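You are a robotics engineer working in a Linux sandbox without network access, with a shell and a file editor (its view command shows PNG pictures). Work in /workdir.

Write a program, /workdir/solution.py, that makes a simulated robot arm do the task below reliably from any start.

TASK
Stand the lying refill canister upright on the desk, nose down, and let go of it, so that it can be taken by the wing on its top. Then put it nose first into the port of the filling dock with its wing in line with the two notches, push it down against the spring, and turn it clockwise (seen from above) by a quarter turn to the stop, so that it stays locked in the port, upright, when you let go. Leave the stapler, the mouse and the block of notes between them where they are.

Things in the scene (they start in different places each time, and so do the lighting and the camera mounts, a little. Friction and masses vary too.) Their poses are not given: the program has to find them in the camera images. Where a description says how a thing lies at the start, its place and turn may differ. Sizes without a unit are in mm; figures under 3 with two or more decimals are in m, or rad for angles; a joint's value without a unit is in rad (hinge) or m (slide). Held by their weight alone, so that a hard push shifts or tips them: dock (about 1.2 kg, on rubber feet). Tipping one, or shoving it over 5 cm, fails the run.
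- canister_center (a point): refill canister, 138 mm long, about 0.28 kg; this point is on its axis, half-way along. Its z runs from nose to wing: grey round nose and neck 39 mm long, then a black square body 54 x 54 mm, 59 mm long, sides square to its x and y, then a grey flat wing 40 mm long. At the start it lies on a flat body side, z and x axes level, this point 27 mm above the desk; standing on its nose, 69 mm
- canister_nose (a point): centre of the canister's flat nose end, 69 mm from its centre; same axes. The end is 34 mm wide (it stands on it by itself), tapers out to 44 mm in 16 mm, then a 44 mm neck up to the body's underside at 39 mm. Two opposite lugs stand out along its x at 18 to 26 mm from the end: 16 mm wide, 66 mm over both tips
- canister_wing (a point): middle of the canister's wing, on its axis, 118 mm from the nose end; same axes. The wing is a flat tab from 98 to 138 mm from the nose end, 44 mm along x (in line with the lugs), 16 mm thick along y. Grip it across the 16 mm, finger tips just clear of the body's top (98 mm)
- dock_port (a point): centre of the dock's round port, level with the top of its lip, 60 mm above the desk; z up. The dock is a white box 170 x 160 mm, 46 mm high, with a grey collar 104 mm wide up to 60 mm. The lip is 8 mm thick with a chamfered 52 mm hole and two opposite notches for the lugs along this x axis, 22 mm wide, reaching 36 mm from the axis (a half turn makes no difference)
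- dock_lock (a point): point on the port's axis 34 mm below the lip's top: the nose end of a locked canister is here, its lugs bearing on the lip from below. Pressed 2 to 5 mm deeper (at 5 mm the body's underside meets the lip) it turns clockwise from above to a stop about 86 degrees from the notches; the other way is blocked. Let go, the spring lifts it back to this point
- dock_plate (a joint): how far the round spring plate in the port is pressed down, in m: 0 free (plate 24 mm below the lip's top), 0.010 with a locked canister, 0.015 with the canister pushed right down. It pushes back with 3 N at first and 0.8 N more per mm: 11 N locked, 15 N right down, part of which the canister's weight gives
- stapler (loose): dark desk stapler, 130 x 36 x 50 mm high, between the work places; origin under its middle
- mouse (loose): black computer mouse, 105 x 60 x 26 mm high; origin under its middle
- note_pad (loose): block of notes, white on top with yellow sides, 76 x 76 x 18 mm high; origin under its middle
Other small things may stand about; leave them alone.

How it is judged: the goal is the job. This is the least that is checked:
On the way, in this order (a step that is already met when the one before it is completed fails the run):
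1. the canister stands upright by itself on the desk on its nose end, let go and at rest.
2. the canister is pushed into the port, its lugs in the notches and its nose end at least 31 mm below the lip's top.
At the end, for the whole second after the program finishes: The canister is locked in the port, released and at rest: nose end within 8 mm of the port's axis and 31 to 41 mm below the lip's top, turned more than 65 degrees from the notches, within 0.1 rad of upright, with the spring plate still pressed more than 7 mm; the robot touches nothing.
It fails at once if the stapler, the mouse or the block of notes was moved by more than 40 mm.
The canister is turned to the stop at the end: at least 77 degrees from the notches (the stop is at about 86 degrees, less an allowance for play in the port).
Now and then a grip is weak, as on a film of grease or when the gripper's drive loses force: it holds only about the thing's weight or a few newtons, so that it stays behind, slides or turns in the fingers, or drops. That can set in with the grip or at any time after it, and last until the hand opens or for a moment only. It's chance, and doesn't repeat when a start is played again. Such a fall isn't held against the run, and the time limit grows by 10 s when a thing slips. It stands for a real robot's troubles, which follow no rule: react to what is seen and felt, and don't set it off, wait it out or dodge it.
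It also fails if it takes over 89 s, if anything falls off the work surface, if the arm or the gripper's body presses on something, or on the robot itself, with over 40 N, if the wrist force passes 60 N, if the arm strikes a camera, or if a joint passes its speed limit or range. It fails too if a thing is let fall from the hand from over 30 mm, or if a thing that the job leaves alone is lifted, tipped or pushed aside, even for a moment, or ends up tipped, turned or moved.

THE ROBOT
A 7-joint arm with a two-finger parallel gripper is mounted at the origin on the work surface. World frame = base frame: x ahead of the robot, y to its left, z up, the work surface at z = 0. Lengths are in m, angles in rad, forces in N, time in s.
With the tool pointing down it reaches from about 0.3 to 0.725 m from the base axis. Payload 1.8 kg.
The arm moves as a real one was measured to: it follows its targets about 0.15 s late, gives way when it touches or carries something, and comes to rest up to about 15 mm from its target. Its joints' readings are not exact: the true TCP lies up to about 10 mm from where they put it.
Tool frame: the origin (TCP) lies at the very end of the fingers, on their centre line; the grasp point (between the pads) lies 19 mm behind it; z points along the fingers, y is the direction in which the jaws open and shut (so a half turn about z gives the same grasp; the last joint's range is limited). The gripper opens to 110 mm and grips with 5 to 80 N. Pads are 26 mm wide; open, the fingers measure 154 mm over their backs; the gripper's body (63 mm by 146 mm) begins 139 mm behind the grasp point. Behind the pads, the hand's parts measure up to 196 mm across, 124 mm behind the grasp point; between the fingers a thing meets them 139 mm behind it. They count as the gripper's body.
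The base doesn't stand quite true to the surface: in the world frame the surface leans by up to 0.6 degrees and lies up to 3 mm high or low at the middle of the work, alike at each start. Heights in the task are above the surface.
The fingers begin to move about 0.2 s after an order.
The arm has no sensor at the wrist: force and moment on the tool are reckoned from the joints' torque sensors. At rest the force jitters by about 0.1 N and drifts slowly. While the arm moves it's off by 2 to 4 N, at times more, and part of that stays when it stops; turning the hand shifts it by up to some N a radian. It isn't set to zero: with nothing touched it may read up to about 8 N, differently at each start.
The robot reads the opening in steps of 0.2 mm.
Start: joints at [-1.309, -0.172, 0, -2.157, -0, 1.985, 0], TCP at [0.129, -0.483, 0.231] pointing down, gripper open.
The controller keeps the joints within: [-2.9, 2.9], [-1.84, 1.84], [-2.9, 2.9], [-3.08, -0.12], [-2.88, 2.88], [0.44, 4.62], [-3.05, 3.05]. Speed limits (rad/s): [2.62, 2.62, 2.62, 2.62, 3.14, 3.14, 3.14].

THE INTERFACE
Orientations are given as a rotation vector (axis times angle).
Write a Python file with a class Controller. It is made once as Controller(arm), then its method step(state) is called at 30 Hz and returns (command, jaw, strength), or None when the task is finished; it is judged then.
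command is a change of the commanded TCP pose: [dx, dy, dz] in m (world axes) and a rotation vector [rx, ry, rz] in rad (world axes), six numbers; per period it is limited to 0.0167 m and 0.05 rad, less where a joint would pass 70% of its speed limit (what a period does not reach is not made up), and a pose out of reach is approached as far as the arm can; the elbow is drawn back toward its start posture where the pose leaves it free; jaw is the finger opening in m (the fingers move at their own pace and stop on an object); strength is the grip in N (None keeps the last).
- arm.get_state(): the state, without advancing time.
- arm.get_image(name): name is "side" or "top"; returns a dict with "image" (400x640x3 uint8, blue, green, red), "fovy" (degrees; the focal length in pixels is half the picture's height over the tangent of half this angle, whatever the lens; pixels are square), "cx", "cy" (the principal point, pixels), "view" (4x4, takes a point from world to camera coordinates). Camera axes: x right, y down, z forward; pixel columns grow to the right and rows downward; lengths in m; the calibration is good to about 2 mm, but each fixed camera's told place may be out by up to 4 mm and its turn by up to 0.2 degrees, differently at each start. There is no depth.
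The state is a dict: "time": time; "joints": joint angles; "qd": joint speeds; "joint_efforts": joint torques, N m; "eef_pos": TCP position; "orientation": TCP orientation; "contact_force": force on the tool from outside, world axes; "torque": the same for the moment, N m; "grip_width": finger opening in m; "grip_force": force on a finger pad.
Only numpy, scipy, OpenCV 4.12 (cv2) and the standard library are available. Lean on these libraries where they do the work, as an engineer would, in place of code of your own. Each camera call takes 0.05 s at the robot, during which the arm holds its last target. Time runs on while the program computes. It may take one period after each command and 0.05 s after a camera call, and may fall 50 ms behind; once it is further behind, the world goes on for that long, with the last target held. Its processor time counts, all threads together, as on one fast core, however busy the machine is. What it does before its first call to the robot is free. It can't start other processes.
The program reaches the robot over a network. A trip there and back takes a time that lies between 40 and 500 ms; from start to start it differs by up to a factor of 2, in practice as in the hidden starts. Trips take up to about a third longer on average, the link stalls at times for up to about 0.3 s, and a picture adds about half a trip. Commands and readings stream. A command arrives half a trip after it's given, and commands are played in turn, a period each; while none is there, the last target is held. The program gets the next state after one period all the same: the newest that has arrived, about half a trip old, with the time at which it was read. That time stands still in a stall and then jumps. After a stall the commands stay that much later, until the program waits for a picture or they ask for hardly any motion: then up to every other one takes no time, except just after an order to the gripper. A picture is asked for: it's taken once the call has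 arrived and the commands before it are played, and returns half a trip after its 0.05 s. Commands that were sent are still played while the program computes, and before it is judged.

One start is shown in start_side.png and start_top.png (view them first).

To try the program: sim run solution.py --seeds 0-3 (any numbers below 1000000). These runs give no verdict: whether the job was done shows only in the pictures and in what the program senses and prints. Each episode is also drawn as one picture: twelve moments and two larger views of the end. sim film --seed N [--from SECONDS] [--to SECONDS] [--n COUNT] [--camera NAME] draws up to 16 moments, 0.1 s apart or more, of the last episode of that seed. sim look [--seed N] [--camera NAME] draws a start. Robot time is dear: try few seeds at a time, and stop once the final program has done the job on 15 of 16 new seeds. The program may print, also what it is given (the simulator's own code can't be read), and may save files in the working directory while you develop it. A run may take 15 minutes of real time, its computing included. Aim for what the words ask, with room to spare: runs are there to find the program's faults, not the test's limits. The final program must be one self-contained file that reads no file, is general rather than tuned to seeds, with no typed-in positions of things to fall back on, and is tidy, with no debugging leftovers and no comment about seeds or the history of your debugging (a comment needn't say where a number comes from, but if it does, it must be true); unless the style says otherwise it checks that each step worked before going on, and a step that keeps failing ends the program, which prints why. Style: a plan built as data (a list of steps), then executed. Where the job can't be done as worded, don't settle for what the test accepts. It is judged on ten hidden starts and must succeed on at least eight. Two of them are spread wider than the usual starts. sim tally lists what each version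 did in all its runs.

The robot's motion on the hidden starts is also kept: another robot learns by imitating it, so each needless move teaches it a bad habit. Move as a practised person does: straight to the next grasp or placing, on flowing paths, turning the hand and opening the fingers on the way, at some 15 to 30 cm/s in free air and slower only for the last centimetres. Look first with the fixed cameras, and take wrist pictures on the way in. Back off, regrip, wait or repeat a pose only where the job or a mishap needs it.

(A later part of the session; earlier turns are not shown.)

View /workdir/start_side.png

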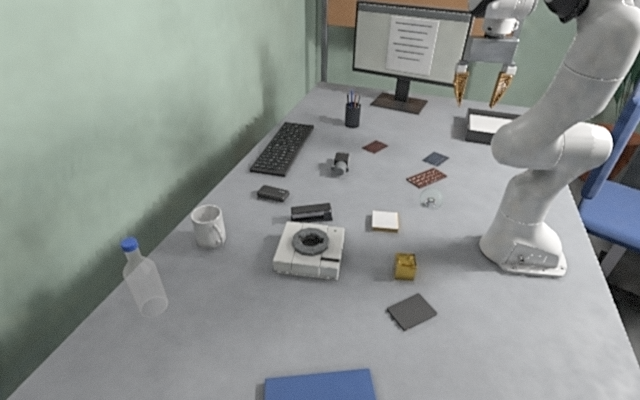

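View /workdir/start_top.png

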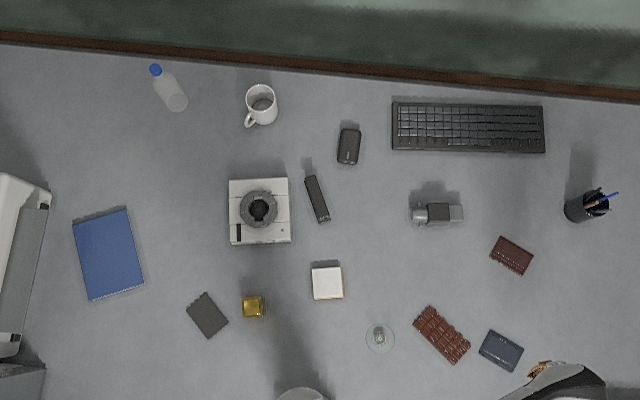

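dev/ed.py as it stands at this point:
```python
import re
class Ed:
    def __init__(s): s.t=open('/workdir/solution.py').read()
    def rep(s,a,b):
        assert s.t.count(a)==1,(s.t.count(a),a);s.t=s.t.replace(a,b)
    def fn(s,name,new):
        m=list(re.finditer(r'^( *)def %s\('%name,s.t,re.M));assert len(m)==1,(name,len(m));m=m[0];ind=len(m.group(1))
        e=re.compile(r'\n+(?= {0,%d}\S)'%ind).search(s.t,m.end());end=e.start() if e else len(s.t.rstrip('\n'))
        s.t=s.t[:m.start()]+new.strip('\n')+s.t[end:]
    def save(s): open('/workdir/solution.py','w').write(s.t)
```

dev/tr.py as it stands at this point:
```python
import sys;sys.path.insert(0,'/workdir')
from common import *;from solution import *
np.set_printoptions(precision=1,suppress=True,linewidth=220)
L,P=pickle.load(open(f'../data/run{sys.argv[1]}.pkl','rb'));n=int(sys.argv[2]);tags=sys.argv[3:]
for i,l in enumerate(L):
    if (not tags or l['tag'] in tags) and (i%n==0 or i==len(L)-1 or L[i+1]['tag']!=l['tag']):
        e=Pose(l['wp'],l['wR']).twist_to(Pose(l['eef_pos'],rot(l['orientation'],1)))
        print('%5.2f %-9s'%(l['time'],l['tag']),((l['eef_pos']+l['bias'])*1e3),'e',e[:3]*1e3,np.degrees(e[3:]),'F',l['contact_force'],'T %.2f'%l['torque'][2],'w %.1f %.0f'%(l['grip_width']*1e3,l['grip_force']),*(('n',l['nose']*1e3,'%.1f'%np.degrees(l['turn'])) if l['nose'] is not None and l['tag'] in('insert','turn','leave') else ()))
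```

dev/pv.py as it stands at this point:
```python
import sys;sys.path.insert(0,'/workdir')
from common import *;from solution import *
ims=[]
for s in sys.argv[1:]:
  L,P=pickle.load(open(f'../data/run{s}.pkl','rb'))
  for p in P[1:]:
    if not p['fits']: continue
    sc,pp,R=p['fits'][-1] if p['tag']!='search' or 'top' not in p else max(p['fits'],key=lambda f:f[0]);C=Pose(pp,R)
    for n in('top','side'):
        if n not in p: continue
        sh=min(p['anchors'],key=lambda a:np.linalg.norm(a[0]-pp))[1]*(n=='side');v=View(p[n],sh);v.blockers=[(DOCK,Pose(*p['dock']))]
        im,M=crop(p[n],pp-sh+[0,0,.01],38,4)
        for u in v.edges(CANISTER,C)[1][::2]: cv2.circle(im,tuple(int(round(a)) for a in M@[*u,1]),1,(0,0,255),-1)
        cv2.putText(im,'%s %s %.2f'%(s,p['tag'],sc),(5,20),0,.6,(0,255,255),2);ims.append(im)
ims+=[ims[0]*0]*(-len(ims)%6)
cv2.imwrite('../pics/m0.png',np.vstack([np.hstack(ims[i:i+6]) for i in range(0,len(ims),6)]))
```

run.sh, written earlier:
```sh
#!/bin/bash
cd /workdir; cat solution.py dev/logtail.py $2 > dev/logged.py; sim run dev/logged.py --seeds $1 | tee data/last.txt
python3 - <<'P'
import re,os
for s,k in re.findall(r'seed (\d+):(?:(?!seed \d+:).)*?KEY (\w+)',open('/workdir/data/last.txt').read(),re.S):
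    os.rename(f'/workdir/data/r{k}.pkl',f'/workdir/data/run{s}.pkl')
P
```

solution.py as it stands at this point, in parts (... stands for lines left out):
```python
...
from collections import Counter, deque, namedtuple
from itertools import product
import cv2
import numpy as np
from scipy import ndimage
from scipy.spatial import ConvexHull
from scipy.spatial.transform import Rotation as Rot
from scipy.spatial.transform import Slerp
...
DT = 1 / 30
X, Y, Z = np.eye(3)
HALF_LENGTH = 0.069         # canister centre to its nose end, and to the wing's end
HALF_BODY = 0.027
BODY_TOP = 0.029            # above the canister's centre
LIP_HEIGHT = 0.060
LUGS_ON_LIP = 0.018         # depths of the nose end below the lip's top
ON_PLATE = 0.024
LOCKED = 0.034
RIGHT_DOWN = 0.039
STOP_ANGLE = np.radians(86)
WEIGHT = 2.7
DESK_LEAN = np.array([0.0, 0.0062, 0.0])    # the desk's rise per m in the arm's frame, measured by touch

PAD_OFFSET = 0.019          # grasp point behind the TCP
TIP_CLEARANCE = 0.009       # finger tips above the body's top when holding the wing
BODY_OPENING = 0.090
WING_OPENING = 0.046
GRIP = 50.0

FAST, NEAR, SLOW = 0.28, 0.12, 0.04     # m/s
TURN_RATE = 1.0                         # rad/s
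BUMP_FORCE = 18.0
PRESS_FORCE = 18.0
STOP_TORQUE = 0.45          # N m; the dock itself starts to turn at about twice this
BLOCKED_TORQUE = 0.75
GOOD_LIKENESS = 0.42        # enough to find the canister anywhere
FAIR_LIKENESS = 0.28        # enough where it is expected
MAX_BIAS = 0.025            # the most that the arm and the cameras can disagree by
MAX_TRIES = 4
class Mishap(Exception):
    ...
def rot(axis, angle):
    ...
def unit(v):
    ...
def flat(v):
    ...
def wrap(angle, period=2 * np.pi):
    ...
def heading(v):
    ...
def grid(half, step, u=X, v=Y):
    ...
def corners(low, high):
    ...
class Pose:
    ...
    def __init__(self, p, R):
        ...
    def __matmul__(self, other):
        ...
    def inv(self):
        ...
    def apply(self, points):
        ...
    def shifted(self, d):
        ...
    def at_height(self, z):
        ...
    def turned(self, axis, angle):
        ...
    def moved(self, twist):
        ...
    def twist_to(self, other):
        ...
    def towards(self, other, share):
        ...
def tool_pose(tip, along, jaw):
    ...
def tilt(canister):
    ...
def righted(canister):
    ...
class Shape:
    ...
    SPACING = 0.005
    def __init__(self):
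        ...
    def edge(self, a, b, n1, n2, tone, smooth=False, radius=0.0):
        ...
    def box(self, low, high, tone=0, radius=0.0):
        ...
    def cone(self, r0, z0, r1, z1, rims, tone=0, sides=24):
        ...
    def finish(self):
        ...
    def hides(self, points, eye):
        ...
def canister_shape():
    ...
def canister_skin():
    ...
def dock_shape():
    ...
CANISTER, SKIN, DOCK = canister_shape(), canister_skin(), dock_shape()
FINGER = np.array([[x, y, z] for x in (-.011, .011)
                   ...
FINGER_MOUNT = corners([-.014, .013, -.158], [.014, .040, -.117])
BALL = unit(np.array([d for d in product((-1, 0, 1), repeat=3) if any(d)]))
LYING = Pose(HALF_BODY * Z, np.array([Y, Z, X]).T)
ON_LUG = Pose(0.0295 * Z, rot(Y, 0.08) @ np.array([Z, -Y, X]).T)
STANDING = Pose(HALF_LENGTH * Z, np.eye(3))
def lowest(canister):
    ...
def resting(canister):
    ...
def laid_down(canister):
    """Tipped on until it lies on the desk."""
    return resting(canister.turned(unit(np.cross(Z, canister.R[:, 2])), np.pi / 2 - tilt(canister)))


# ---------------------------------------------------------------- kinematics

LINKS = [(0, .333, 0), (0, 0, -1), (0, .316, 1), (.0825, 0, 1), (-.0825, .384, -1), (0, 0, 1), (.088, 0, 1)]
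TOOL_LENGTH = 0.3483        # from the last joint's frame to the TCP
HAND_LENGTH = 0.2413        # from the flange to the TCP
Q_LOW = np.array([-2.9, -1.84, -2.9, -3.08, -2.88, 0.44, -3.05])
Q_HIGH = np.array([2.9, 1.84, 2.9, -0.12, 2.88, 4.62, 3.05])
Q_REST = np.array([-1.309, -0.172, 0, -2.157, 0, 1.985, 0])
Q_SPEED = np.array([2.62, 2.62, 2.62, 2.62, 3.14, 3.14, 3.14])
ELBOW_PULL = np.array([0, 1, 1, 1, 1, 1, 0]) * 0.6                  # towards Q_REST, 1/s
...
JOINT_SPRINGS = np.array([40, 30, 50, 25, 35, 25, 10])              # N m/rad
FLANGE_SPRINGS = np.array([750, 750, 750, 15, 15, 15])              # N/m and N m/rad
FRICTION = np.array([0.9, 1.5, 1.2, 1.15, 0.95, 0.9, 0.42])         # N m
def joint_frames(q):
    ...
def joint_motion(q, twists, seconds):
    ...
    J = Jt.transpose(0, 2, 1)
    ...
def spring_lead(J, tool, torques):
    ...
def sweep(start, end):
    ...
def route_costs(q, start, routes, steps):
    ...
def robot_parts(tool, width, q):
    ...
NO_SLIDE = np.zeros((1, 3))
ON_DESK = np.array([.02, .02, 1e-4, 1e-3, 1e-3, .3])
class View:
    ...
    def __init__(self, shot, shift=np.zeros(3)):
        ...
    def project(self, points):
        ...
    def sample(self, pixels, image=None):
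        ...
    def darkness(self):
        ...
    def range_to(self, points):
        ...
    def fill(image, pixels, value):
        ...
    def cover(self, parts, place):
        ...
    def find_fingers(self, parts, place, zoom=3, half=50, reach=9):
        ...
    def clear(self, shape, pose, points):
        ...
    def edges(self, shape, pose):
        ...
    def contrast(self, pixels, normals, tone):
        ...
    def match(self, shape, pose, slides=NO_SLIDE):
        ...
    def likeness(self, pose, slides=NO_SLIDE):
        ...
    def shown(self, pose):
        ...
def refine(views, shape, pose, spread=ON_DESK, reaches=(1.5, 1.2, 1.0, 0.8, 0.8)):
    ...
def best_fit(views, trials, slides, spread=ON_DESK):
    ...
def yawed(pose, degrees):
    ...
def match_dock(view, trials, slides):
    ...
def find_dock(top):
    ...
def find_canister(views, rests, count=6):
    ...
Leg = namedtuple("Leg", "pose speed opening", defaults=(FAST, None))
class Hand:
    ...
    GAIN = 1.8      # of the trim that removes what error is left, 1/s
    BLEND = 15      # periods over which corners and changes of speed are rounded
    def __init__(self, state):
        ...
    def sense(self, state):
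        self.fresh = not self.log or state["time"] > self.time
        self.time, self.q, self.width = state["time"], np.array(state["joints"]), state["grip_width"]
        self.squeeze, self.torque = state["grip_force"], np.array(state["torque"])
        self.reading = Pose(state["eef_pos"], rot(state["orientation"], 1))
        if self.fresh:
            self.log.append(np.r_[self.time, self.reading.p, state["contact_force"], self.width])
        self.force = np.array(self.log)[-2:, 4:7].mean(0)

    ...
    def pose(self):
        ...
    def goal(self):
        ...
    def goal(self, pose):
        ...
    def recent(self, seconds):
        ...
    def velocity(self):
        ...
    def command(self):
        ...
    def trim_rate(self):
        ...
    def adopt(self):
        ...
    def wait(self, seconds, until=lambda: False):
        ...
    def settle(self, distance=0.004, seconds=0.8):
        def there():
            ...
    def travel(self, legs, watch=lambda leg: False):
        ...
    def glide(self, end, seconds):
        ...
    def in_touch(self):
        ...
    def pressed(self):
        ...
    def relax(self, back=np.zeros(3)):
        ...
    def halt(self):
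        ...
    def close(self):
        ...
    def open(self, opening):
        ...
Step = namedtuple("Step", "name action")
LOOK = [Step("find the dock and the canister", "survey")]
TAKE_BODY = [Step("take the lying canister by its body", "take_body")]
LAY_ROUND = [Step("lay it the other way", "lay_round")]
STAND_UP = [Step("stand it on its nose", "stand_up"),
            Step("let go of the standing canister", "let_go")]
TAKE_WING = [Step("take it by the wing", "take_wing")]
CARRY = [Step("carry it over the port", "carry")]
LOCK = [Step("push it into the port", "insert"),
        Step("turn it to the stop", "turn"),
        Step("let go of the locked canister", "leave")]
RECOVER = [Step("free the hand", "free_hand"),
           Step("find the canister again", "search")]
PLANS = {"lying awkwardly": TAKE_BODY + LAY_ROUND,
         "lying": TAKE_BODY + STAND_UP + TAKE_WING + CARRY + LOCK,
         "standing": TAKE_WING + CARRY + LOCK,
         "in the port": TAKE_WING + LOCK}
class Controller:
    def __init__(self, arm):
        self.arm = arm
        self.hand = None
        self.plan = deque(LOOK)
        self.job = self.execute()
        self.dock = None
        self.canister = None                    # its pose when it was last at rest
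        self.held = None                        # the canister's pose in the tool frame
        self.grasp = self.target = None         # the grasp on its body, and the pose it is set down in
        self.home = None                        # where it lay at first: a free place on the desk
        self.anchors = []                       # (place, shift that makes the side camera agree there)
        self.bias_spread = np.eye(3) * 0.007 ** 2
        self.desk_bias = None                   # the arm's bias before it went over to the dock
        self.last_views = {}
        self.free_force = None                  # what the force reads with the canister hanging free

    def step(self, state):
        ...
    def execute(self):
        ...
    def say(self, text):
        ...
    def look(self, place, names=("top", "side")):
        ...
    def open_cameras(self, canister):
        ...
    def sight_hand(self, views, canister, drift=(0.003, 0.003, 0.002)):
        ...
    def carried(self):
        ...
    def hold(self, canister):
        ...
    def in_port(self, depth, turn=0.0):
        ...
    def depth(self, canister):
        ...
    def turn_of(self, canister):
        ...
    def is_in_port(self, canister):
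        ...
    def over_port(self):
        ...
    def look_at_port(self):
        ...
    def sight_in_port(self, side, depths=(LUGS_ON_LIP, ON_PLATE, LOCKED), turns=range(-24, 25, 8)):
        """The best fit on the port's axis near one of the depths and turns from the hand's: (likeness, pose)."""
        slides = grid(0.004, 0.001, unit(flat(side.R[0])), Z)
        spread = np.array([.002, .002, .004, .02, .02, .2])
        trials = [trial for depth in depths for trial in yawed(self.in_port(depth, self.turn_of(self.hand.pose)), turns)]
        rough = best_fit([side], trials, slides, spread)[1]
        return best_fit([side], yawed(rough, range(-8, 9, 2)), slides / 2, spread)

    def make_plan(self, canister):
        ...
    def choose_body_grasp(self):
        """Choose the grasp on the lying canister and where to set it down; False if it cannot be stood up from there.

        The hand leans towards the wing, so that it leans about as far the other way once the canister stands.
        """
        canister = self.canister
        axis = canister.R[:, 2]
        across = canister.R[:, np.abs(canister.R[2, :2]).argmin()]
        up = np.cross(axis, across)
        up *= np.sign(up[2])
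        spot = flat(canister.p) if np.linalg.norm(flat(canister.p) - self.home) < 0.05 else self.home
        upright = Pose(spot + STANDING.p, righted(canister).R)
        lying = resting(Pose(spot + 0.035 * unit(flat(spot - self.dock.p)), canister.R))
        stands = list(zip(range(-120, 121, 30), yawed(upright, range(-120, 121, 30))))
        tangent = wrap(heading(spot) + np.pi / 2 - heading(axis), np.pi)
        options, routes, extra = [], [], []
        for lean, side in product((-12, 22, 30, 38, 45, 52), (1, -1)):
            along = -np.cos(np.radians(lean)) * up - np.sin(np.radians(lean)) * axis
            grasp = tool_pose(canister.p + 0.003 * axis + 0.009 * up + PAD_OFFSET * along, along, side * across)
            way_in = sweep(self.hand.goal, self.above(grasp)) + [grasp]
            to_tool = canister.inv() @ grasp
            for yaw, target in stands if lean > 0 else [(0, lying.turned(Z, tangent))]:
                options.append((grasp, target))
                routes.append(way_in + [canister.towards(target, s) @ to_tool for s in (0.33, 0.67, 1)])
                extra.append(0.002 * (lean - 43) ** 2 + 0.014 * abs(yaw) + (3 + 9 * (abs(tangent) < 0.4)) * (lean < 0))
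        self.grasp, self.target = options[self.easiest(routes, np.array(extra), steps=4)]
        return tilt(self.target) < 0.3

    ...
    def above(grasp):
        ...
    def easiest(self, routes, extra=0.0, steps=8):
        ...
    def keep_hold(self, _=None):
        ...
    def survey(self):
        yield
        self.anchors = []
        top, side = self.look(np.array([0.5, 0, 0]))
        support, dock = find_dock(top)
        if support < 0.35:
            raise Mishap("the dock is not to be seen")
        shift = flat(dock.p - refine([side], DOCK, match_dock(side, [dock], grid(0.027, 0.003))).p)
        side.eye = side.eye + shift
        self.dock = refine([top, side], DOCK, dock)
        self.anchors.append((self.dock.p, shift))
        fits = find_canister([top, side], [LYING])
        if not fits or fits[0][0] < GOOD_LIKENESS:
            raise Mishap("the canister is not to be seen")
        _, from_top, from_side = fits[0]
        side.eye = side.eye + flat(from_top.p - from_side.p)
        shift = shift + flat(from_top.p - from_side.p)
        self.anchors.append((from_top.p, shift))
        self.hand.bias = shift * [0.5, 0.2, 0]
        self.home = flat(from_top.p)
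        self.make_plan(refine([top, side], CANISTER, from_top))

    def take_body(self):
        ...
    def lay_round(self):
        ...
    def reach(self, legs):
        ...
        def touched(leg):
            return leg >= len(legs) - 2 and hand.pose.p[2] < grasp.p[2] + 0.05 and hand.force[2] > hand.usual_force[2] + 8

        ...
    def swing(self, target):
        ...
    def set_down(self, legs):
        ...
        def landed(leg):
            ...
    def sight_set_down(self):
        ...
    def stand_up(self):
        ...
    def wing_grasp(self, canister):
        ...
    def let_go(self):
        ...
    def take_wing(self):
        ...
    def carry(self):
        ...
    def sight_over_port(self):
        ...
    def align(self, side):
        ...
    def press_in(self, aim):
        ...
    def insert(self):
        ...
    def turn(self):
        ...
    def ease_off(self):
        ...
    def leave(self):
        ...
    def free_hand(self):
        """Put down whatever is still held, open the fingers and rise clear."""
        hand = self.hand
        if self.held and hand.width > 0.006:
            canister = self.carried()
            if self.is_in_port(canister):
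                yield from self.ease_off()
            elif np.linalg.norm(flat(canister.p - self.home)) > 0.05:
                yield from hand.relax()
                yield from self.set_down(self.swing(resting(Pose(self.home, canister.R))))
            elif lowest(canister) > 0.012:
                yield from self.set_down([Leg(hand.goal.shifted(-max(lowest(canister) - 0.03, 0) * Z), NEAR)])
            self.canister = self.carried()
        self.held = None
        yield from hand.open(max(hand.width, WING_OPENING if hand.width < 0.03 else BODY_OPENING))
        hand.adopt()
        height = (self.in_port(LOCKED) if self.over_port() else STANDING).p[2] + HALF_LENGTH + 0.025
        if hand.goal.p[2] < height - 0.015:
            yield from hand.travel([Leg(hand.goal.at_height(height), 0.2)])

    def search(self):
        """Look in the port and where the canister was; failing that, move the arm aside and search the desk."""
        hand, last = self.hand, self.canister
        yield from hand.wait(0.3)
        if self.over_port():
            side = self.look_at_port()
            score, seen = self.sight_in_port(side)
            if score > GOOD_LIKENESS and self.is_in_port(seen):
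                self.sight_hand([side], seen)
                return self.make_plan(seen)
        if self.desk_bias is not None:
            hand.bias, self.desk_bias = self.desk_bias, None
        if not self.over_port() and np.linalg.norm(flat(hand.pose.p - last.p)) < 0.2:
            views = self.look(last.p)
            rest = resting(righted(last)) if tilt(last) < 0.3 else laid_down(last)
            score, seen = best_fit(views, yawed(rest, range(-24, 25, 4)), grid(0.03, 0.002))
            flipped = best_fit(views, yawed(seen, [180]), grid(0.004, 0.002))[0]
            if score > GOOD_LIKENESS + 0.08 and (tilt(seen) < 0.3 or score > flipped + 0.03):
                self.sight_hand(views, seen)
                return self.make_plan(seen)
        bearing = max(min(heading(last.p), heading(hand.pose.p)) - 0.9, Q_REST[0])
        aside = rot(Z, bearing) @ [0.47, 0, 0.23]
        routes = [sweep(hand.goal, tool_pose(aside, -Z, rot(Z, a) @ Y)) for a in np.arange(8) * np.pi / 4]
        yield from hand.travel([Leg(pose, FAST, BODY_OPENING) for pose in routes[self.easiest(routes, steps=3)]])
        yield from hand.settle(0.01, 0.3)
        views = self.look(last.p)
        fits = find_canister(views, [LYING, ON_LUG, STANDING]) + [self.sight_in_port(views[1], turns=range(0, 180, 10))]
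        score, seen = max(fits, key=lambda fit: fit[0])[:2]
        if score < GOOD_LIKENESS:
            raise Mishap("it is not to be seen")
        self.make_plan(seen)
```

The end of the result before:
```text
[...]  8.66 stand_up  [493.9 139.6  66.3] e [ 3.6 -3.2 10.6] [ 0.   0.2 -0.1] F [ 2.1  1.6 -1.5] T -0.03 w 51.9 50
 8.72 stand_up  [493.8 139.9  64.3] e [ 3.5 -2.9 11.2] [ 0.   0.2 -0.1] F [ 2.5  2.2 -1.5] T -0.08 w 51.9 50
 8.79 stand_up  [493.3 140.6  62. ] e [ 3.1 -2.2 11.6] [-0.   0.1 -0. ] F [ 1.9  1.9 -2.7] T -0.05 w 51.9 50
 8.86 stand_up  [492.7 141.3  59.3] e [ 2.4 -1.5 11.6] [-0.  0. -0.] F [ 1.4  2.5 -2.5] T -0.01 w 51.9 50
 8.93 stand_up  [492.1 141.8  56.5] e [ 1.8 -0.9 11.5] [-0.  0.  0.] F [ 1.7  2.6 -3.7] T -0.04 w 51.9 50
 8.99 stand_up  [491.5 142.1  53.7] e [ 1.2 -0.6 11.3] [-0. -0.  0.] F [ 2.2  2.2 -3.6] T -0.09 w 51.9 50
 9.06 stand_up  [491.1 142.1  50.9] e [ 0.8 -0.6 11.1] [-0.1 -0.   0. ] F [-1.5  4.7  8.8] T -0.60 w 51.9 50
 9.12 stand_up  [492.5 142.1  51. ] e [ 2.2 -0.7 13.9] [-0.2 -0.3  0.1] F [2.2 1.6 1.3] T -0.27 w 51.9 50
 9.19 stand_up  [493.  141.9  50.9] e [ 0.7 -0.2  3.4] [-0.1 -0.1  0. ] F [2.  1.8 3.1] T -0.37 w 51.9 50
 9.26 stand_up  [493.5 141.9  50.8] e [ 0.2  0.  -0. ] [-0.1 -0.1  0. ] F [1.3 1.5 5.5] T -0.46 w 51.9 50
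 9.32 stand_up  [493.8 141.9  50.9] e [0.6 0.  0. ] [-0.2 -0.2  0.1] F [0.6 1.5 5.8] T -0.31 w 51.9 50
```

```bash
cd /workdir/dev && python3 - <<'E'
from ed import Ed
e=Ed()
e.rep('''np.pi / 2 - tilt(canister)))
''','''np.pi / 2 - tilt(canister)))


def nearest_rest(canister):
    return resting(righted(canister)) if tilt(canister) < np.pi / 4 else laid_down(canister)
''')
e.rep("self.swing(resting(Pose(self.home, canister.R)))","self.swing(nearest_rest(Pose(self.home, canister.R)))")
e.rep('''            rest = resting(righted(last)) if tilt(last) < 0.3 else laid_down(last)
            score, seen = best_fit(views, yawed(rest, range''','''            score, seen = best_fit(views, yawed(nearest_rest(last), range''')
e.rep("        self.home = flat(from_top.p)\n","        self.home = unit(flat(from_top.p)) * np.clip(np.linalg.norm(flat(from_top.p)), *EASY_REACH)\n")
e.rep("flat(canister.p) - self.home) < 0.05 else","flat(canister.p) - self.home) < 0.02 else")
e.rep("# where it lay at first: a free place on the desk","# a free place on the desk: where it lay at first")
e.rep("BODY_OPENING = 0.090\n","EASY_REACH = (0.38, 0.68)   # distances from the base at which to stand the canister\nBODY_OPENING = 0.090\n")
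e.rep('''            return leg >= len(legs) - 2 and hand.pose.p[2] < grasp.p[2] + 0.05 and hand.force[2] > hand.usual_force[2] + 8
''','''            close = leg >= len(legs) - 2 and hand.pose.p[2] < grasp.p[2] + 0.05
            return close and hand.force[2] > hand.usual_force[2] + 8
''')
e.rep('''        trials = [trial for depth in depths for trial in yawed(self.in_port(depth, self.turn_of(self.hand.pose)), turns)]
''','''        turn = self.turn_of(self.hand.pose)
        trials = [trial for depth in depths for trial in yawed(self.in_port(depth, turn), turns)]
''')
e.rep('''        fits = find_canister(views, [LYING, ON_LUG, STANDING]) + [self.sight_in_port(views[1], turns=range(0, 180, 10))]
''','''        fits = find_canister(views, [LYING, ON_LUG, STANDING])
        fits.append(self.sight_in_port(views[1], turns=range(0, 180, 10)))
''')
e.save()
E
cd ..; awk 'length>120{print FILENAME":"NR": "length}' solution.py; python3 -m pyflakes solution.py 2>&1 | head; python3 - <<'E'
import re,collections
t=open('/workdir/solution.py').read()
c=collections.Counter(re.findall(r'[A-Za-z_]\w*',t))
names=set(re.findall(r'def (\w+)',t))|set(re.findall(r'\b([A-Z][A-Z_]{2,})\b',t))|set(re.findall(r'self\.(\w+)',t))
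print([n for n in names if c[n]<2])
E
(dev/run.sh 15 dev/inj_E.py; dev/run.sh 16 dev/inj_A.py) | grep -v "hand True"; sim tally | tail -3
```

```text
['INTER_LINEAR', 'TM_CCOEFF_NORMED', '__matmul__', 'squeeze']
seed 15: ran (29.91 s, 1.2 s of it while the program computed)
  peaks (forces smoothed over 0.04 s; joint_speed as a share of its limit): {'wrist_N': 26.5, 'joint_speed': 0.5}
  printed:
      0.3 s  the canister is lying at [ 0.588 -0.247  0.027]
      0.3 s  done: find the dock and the canister
      5.3 s  done: take the lying canister by its body
          down 0.85 ['top'] (array([-3.5, -1.4, -0.7]), np.float64(2.6))
      9.1 s  done: stand it on its nose
     12.4 s  done: let go of the standing canister
     14.0 s  done: take it by the wing
     15.1 s  could not carry it over the port: it slipped out of the fingers
     15.6 s  done: free the hand
     16.2 s  the canister is standing at [ 0.575 -0.244  0.069]
     16.2 s  done: find the canister again
     18.6 s  done: take it by the wing
          align [-7.9  2.7 -0.5] -> [-9.4  2.3 -0.5] score 0.63 held [-1.1 -0.  37.6]
     21.9 s  done: carry it over the port
          port 0.57 depth 40.6 turn -1.2 felt 41.2 dock [0.4734 0.2508 0.06  ]
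     24.1 s  done: push it into the port
     26.7 s  turned by 89 degrees
     26.7 s  done: turn it to the stop
          port 0.63 depth 35.3 turn 85.8  dock [0.4734 0.2508 0.06  ]
     28.5 s  seen 35 mm deep, turned by 86 degrees
     28.5 s  done: let go of the locked canister
     28.5 s  the canister is locked in the port
    KEY 01c408d0
seed 15 drawn, picture: /workdir/pics/film_51_15.png
1 run
seed 16: ran (45.98 s, 3.89 s of it while the program computed)
  peaks (forces smoothed over 0.04 s; joint_speed as a share of its limit): {'wrist_N': 22.52, 'joint_speed': 0.6}
  printed:
      0.3 s  the canister is lying at [0.465 0.328 0.027]
      0.3 s  done: find the dock and the canister
      7.1 s  done: take the lying canister by its body
      9.2 s  could not stand it on its nose: it slipped out of the fingers
     10.6 s  done: free the hand
          port 0.07 depth 44.6 turn -21.2  dock [ 0.5735 -0.2214  0.06  ]
     14.2 s  the canister is lying at [0.445 0.328 0.027]
     14.2 s  done: find the canister again
     20.3 s  done: take the lying canister by its body
     21.2 s  could not stand it on its nose: it slipped out of the fingers
     22.6 s  done: free the hand
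     23.2 s  the canister is lying at [0.45  0.35  0.027]
     23.2 s  done: find the canister again
     26.1 s  done: take the lying canister by its body
          down 0.75 ['top', 'side'] (array([ 3.7, -2.6,  1.5]), np.float64(1.2))
     29.7 s  done: stand it on its nose
     33.0 s  done: let go of the standing canister
     34.6 s  done: take it by the wing
          align [-9.1 12.2  7.9] -> [-7.2  3.8  7.9] score 0.61 held [ 0.4  0.  37.9]
     38.2 s  done: carry it over the port
          port 0.34 depth 38.5 turn -3.8 felt 39.1 dock [ 0.5735 -0.2214  0.06  ]
     40.5 s  done: push it into the port
     42.9 s  turned by 88 degrees
     42.9 s  done: turn it to the stop
          port 0.62 depth 34.0 turn 83.6  dock [ 0.5735 -0.2214  0.06  ]
     44.5 s  seen 34 mm deep, turned by 84 degrees
     44.5 s  done: let go of the locked canister
     44.5 s  the canister is locked in the port
    KEY 0128f9d1
seed 16 drawn, picture: /workdir/pics/film_52_16.png
1 run
version 20, dev/logged.py: 1 runs, on seeds 15; peak wrist force 26 N, highest fall 0 mm, largest shift of a thing to be left alone 0 mm
version 21, dev/logged.py: 1 runs, on seeds 16; peak wrist force 22 N, highest fall 16 mm, largest shift of a thing to be left alone 0 mm
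The program as it stands hasn't run.
```

```bash
cd /workdir/dev; python3 tr.py 16 2 stand_up take_body free_hand| awk '$1>19.3 && $1<22.7' | cut -c1-150; python3 pv.py 16; python3 - <<'E'
import pickle,numpy as np
L,P=pickle.load(open('../data/run16.pkl','rb'))
for p in P:
    if p['tag']=='search': print([(round(f[0],2),f[1].round(3)) for f in p['fits']][:6])
E
```

View /workdir/pics/m0.png

```text
19.32 take_body [452.7 328.9  23.9] e [1.1 1.5 4.1] [-0.1  0.3  0.2] F [3.6 2.1 3.8] T 0.42 w 90.0 0
19.39 take_body [453.  329.3  20.3] e [1.4 2.  0.7] [-0.   0.3  0.2] F [4.4 1.5 3. ] T 0.49 w 90.0 0
19.46 take_body [453.2 329.8  17.6] e [ 1.6  2.4 -1.9] [-0.   0.2  0.2] F [4.2 1.8 4.5] T 0.48 w 90.0 0
19.52 take_body [453.4 330.1  16. ] e [ 1.9  2.7 -3.5] [0.  0.2 0.2] F [4.3 1.5 3.6] T 0.49 w 90.0 0
19.59 take_body [453.5 330.1  15.4] e [ 1.9  2.7 -4.2] [0.  0.2 0.1] F [4.9 0.8 4.3] T 0.54 w 90.0 0
19.66 take_body [453.4 330.1  15.1] e [ 1.8  2.8 -4.4] [-0.   0.2  0.2] F [4.5 1.6 4. ] T 0.52 w 90.0 0
19.73 take_body [453.6 330.   15.3] e [ 2.   2.6 -4.2] [-0.1  0.1  0.2] F [4.7 0.6 3.1] T 0.55 w 90.0 0
19.79 take_body [454.  329.8  16.4] e [ 2.4  2.4 -3.1] [-0.  0.  0.] F [5.4 1.1 4.4] T 0.59 w 90.0 0
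19.86 take_body [453.9 329.3  17.9] e [ 2.3  1.9 -1.6] [ 0.  -0.1 -0.1] F [5.2 2.4 4.3] T 0.58 w 90.0 0
19.93 take_body [453.1 328.2  19.2] e [ 1.6  0.8 -0.3] [ 0.  -0.2 -0.2] F [5.6 2.2 3.9] T 0.65 w 90.0 0
19.99 take_body [452.2 327.   20.3] e [ 0.6 -0.4  0.7] [ 0.  -0.2 -0.3] F [6.1 3.2 3. ] T 0.72 w 90.0 0
20.05 take_body [451.5 326.2  21.1] e [-0.  -1.2  1.6] [ 0.  -0.3 -0.3] F [6.7 2.6 3.1] T 0.76 w 90.0 0
20.12 take_body [451.  325.5  21.9] e [-0.6 -1.9  2.4] [ 0.  -0.3 -0.4] F [6.6 1.6 3.8] T 0.74 w 78.4 0
20.19 take_body [450.6 326.2  22.5] e [-1.  -1.2  2.9] [ 0.1 -0.3 -0.3] F [4.3 2.1 4.4] T 0.54 w 54.5 3
20.26 take_body [450.5 325.9  22.5] e [-1.1 -1.5  2.9] [ 0.1 -0.3 -0.3] F [4.5 1.7 4.3] T 0.56 w 52.5 49
20.29 take_body [450.5 325.9  22.5] e [-1.1 -1.5  2.9] [ 0.2 -0.3 -0.3] F [4.  1.5 5.2] T 0.51 w 52.5 49
20.32 stand_up  [450.5 325.9  22.5] e [ 0. -0. -0.] [-0. -0.  0.] F [4.4 1.5 4.4] T 0.53 w 52.5 49
20.39 stand_up  [450.5 326.   22.5] e [-0.   0.1 -0.5] [-0.  -0.1  0. ] F [4.7 1.5 4.2] T 0.48 w 52.1 37
20.46 stand_up  [450.4 326.   22.4] e [-0.   0.1 -2.7] [-0.1 -0.3  0.1] F [4.7 1.3 4.7] T 0.57 w 53.3 13
20.52 stand_up  [450.5 326.   22.4] e [ 0.1  0.1 -7.1] [-0.3 -0.8  0.2] F [4.8 1.1 3.8] T 0.59 w 53.5 13
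20.59 stand_up  [450.6 326.   22.5] e [  0.2   0.  -13.8] [-0.7 -1.7  0.5] F [5.4 1.2 2.5] T 0.67 w 53.5 13
20.66 stand_up  [450.7 326.   23. ] e [  0.5   0.  -21.2] [-1.4 -3.1  0.8] F [4.7 0.9 2. ] T 0.57 w 53.5 13
20.73 stand_up  [450.9 326.2  24.6] e [  0.9   0.  -26.9] [-2.2 -5.   1.3] F [4.8 1.2 2.2] T 0.55 w 53.3 13
20.79 stand_up  [451.4 326.5  28.2] e [  1.7   0.3 -29.1] [-3.1 -7.2  1.9] F [2.7 0.8 0.6] T 0.35 w 53.3 13
20.86 stand_up  [452.5 327.2  34.3] e [  3.1   0.7 -27.2] [-4.  -9.3  2.4] F [ 2.6 -1.6  0.7] T 0.34 w 53.2 13
20.93 stand_up  [453.9 327.7  42.7] e [  4.9   1.1 -22. ] [ -4.9 -11.3   2.9] F [4.  0.8 1.4] T 0.42 w 52.7 13
20.99 stand_up  [455.1 327.8  52.1] e [  6.4   1.1 -15.7] [ -5.6 -13.    3.5] F [4.2 0.  2.1] T 0.39 w 51.2 12
21.06 stand_up  [455.6 327.6  60.6] e [  7.3   0.7 -10.3] [ -6.1 -14.7   4. ] F [2.3 0.1 3.6] T 0.19 w 30.0 1
21.12 stand_up  [456.2 327.9  67.8] e [ 8.3  0.8 -6.3] [ -6.3 -16.3   4.4] F [2.7 1.8 3.1] T 0.19 w 7.4 0
21.19 stand_up  [456.3 327.8  72.5] e [ 8.7  0.7 -3.7] [ -6.1 -16.8   4.5] F [2.8 0.4 4.6] T 0.34 w 1.8 0
21.26 stand_up  [455.9 326.1  74.9] e [ 8.4 -1.1 -2.3] [ -5.7 -15.5   4. ] F [3.2 0.3 4.2] T 0.30 w 0.5 0
21.32 free_hand [455.2 323.9  76.7] e [ 7.7 -3.3 -0.4] [ -4.8 -12.8   3.1] F [2.9 0.9 1.8] T 0.24 w 0.5 0
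21.39 free_hand [454.5 321.9  79.1] e [ 6.9 -5.3  2. ] [-3.7 -9.7  2.2] F [1.7 0.  1.8] T 0.24 w 0.5 0
21.46 free_hand [453.9 320.4  81.8] e [ 6.3 -6.8  4.7] [-2.4 -6.1  1.2] F [3.7 0.9 2.1] T 0.17 w 0.5 0
21.52 free_hand [456.1 319.7  84.3] e [ 8.5 -7.6  7.1] [-1.  -3.2  0.9] F [ 6.6 -2.   5.3] T 0.32 w 0.5 0
21.59 free_hand [458.7 319.9  83.7] e [11.2 -7.3  6.6] [-0.2 -1.6  0.7] F [ 5.8 -0.3  3.2] T -0.00 w 3.5 0
21.66 free_hand [457.7 321.9  80. ] e [10.2 -5.3  2.9] [ 0.  -0.7  0.5] F [5.4 0.1 3.2] T 0.18 w 23.4 0
21.73 free_hand [454.5 324.5  75.5] e [-1.8  1.3 -2.3] [-0.   0.3  0.1] F [4.8 1.8 0.8] T 0.03 w 40.3 0
21.79 free_hand [451.2 326.7  72.5] e [-5.   3.5 -6.6] [-0.   0.6  0.2] F [4.  1.3 1.3] T 0.14 w 44.5 0
21.86 free_hand [449.6 328.3  71.7] e [ -6.6   5.1 -10.9] [-0.   0.7  0.4] F [1.9 1.3 2. ] T 0.05 w 45.6 0
21.93 free_hand [449.7 329.1  72.1] e [ -6.6   5.9 -17.2] [0.  0.7 0.4] F [2.3 1.3 2.3] T -0.02 w 45.9 0
21.99 free_hand [450.4 329.7  73. ] e [ -5.9   6.5 -26.1] [0.1 0.6 0.4] F [1.5 1.  2. ] T -0.01 w 45.9 0
22.06 free_hand [451.2 329.7  75. ] e [ -5.    6.5 -36.2] [0.1 0.5 0.4] F [1.9 0.9 0.7] T 0.03 w 46.1 0
22.12 free_hand [452.  329.2  79.4] e [ -4.3   6.  -44.9] [0.1 0.4 0.4] F [2.1 0.9 1.2] T 0.01 w 46.1 0
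22.19 free_hand [452.8 328.5  87. ] e [ -3.5   5.3 -49.9] [0.1 0.3 0.3] F [2.1 1.5 0.8] T -0.06 w 46.1 0
22.26 free_hand [453.7 328.1  98. ] e [ -2.6   4.9 -49.8] [0.1 0.1 0.3] F [ 2.5 -0.7 -0.5] T 0.21 w 46.1 0
22.32 free_hand [454.5 327.9 111.6] e [ -1.8   4.7 -44.1] [ 0.1 -0.   0.2] F [ 4.3  0.4 -0.2] T 0.16 w 46.1 0
22.39 free_hand [454.9 327.8 126.8] e [ -1.4   4.6 -33.7] [ 0.1 -0.1  0.2] F [ 3.5 -0.8 -0.3] T 0.27 w 46.1 0
22.46 free_hand [454.6 327.5 141.6] e [ -1.7   4.3 -20.9] [ 0.2 -0.3  0.2] F [ 2.4 -1.   1.3] T 0.27 w 46.1 0
22.52 free_hand [453.9 326.9 152.9] e [ -2.3   3.7 -10.1] [ 0.2 -0.3  0.2] F [3.9 1.2 2.4] T 0.06 w 46.1 0
22.56 free_hand [453.3 326.4 159.4] e [-3.   3.2 -3.6] [ 0.2 -0.4  0.2] F [2.7 0.2 2.6] T 0.12 w 46.1 0
[(np.float64(0.52), array([0.446, 0.329, 0.027])), (np.float64(0.49), array([0.446, 0.328, 0.027]))]
[(np.float64(0.48), array([0.445, 0.328, 0.027])), (np.float64(0.66), array([0.446, 0.328, 0.027])), (np.float64(0.37), array([0.444, 0.328, 0.027])), (np.float64(0.52), array([0.447, 0.327, 0.027])), (np.float64(0.52), array([0.445, 0.328, 0.029])), (np.float64(0.52), array([0.446, 0.33 , 0.029]))]
[(np.float64(0.62), array([0.45 , 0.35 , 0.027])), (np.float64(0.49), array([0.45 , 0.35 , 0.027]))]
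```

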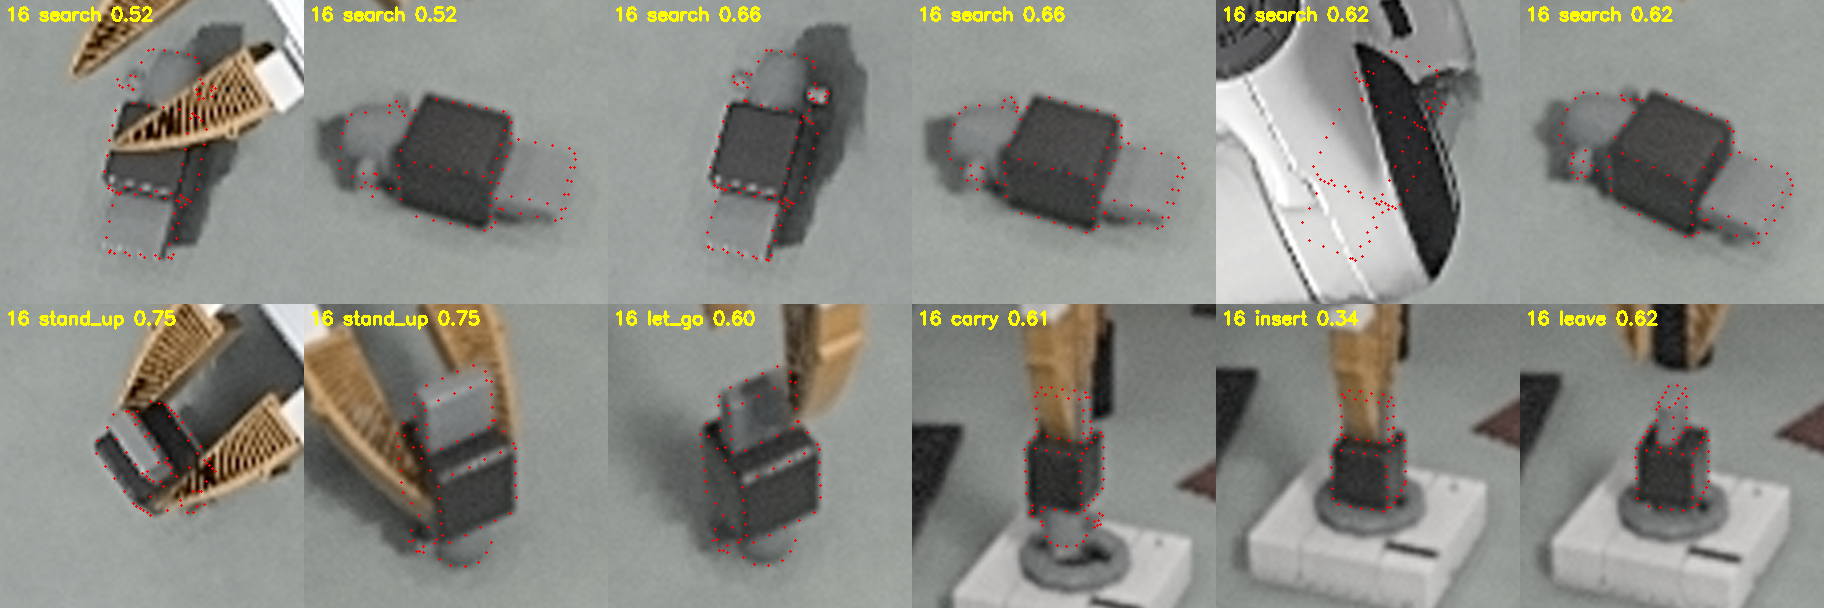

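```bash
cd /workdir/dev && python3 - <<'E'
from ed import Ed
e=Ed()
e.rep('self.squeeze, self.torque = state["grip_force"], np.array(state["torque"])','self.torque = np.array(state["torque"])')
e.save()
E
cd ..; sim run solution.py --seeds 100-105 | tee data/final1.txt | grep -v "done:"
```

```text
seed 100: ran (23.62 s, 0.92 s of it while the program computed)
  peaks (forces smoothed over 0.04 s; joint_speed as a share of its limit): {'wrist_N': 21.93, 'joint_speed': 0.5}
  printed:
      0.2 s  the canister is lying at [ 0.65  -0.106  0.027]
     20.8 s  turned by 89 degrees
     22.3 s  seen 38 mm deep, turned by 84 degrees
     22.3 s  the canister is locked in the port
seed 101: ran (44.43 s, 1.12 s of it while the program computed)
  peaks (forces smoothed over 0.04 s; joint_speed as a share of its limit): {'wrist_N': 19.8, 'joint_speed': 0.45}
  printed:
      0.3 s  the canister is lying at [0.608 0.276 0.027]
     22.6 s  turned by 11 degrees
     22.6 s  could not turn it to the stop: it is blocked short of the stop
     25.5 s  the canister is in the port at [ 0.472 -0.054  0.103]
     29.6 s  turned by 17 degrees
     29.6 s  could not turn it to the stop: it is blocked short of the stop
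     32.6 s  the canister is in the port at [ 0.473 -0.054  0.104]
     36.4 s  turned by 21 degrees
     36.4 s  could not turn it to the stop: it is blocked short of the stop
     39.4 s  the canister is in the port at [ 0.473 -0.053  0.105]
     42.9 s  turned by 10 degrees
     42.9 s  could not turn it to the stop: it is blocked short of the stop
     43.1 s  giving up: this step keeps failing
seed 102: ran (30.83 s, 1.14 s of it while the program computed)
  peaks (forces smoothed over 0.04 s; joint_speed as a share of its limit): {'wrist_N': 24.69, 'joint_speed': 0.57}
  printed:
      0.3 s  the canister is lying at [ 0.572 -0.337  0.027]
      6.0 s  could not stand it on its nose: it slipped out of the fingers
      8.2 s  the canister is lying at [ 0.579 -0.34   0.027]
     27.8 s  turned by 89 degrees
     29.4 s  seen 37 mm deep, turned by 86 degrees
     29.4 s  the canister is locked in the port
seed 103: ran (26.02 s, 0.96 s of it while the program computed)
  peaks (forces smoothed over 0.04 s; joint_speed as a share of its limit): {'wrist_N': 22.67, 'joint_speed': 0.47}
  printed:
      0.3 s  the canister is lying at [0.542 0.319 0.027]
     23.1 s  turned by 86 degrees
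     24.6 s  seen 35 mm deep, turned by 98 degrees
     24.6 s  the canister is locked in the port
seed 104: ran (26.59 s, 1.0 s of it while the program computed)
  peaks (forces smoothed over 0.04 s; joint_speed as a share of its limit): {'wrist_N': 22.72, 'joint_speed': 0.48}
  printed:
      0.3 s  the canister is lying at [ 0.537 -0.283  0.027]
     23.4 s  turned by 89 degrees
     25.2 s  seen 34 mm deep, turned by 87 degrees
     25.2 s  the canister is locked in the port
seed 105: ran (26.77 s, 1.09 s of it while the program computed)
  peaks (forces smoothed over 0.04 s; joint_speed as a share of its limit): {'wrist_N': 23.39, 'joint_speed': 0.53}
  printed:
      0.3 s  the canister is lying at [ 0.48  -0.351  0.027]
     23.4 s  turned by 84 degrees
     25.4 s  seen 37 mm deep, turned by 84 degrees
     25.4 s  the canister is locked in the port
seed 100 drawn, picture: /workdir/pics/film_58_100.png
seed 101 drawn, picture: /workdir/pics/film_58_101.png
seed 102 drawn, picture: /workdir/pics/film_58_102.png
seed 103 drawn, picture: /workdir/pics/film_58_103.png
seed 104 drawn, picture: /workdir/pics/film_58_104.png
seed 105 drawn, picture: /workdir/pics/film_58_105.png
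6 run
```

View /workdir/pics/film_58_101.png

```bash
cd /workdir; sim look --seed 101 --camera top; sim tally | tail -2
```

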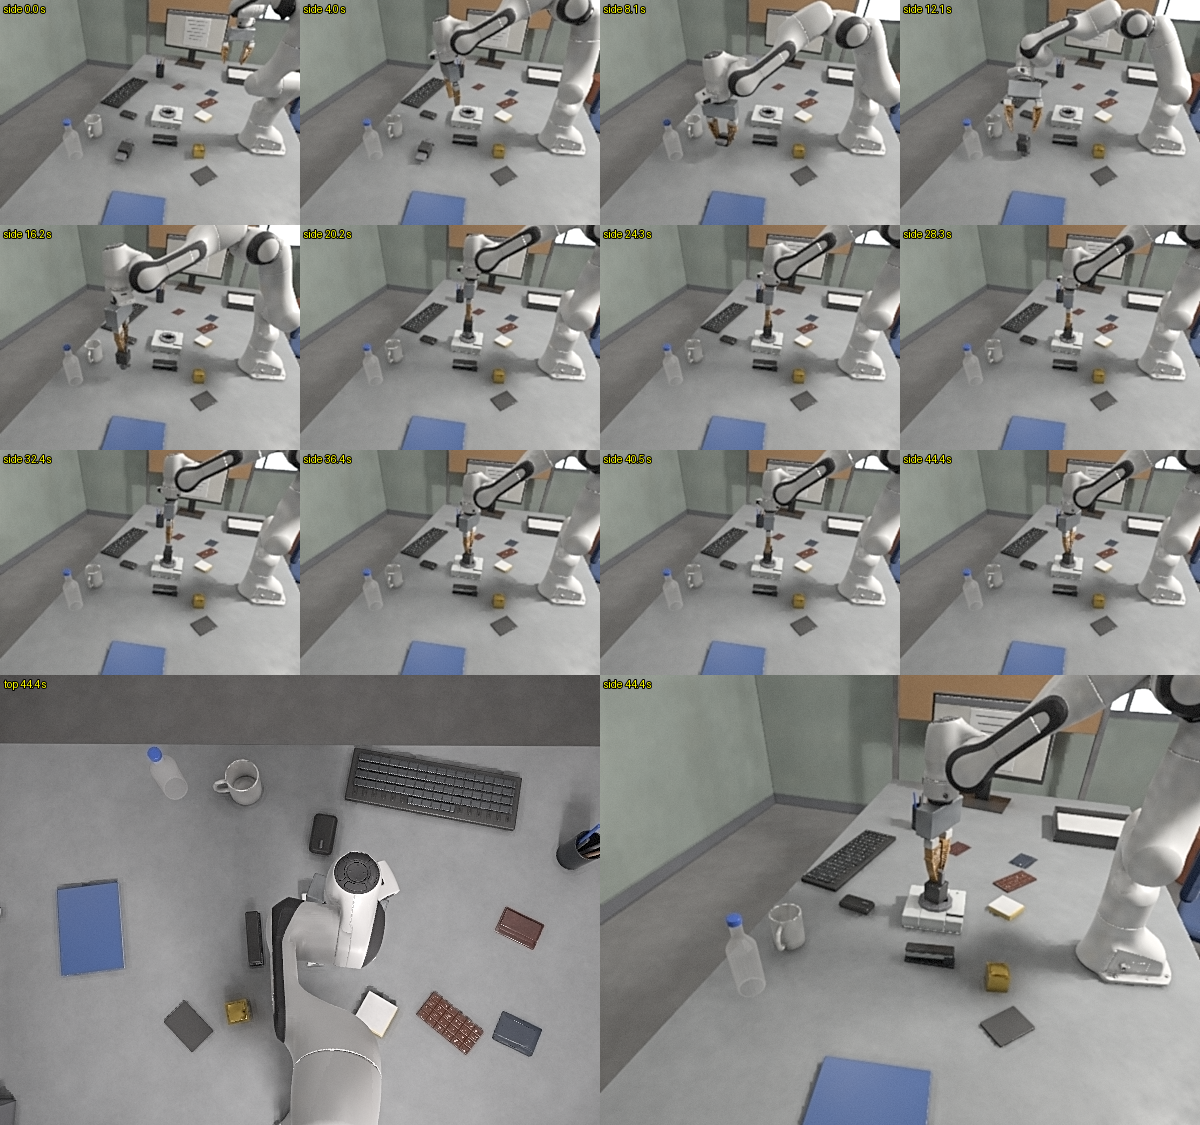

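```text
picture: /workdir/pics/look_4.png
version 21, dev/logged.py: 1 runs, on seeds 16; peak wrist force 22 N, highest fall 16 mm, largest shift of a thing to be left alone 0 mm
version 22, solution.py as it stands: 6 runs, on seeds 100-105; peak wrist force 25 N, highest fall 0 mm, largest shift of a thing to be left alone 0 mm
```

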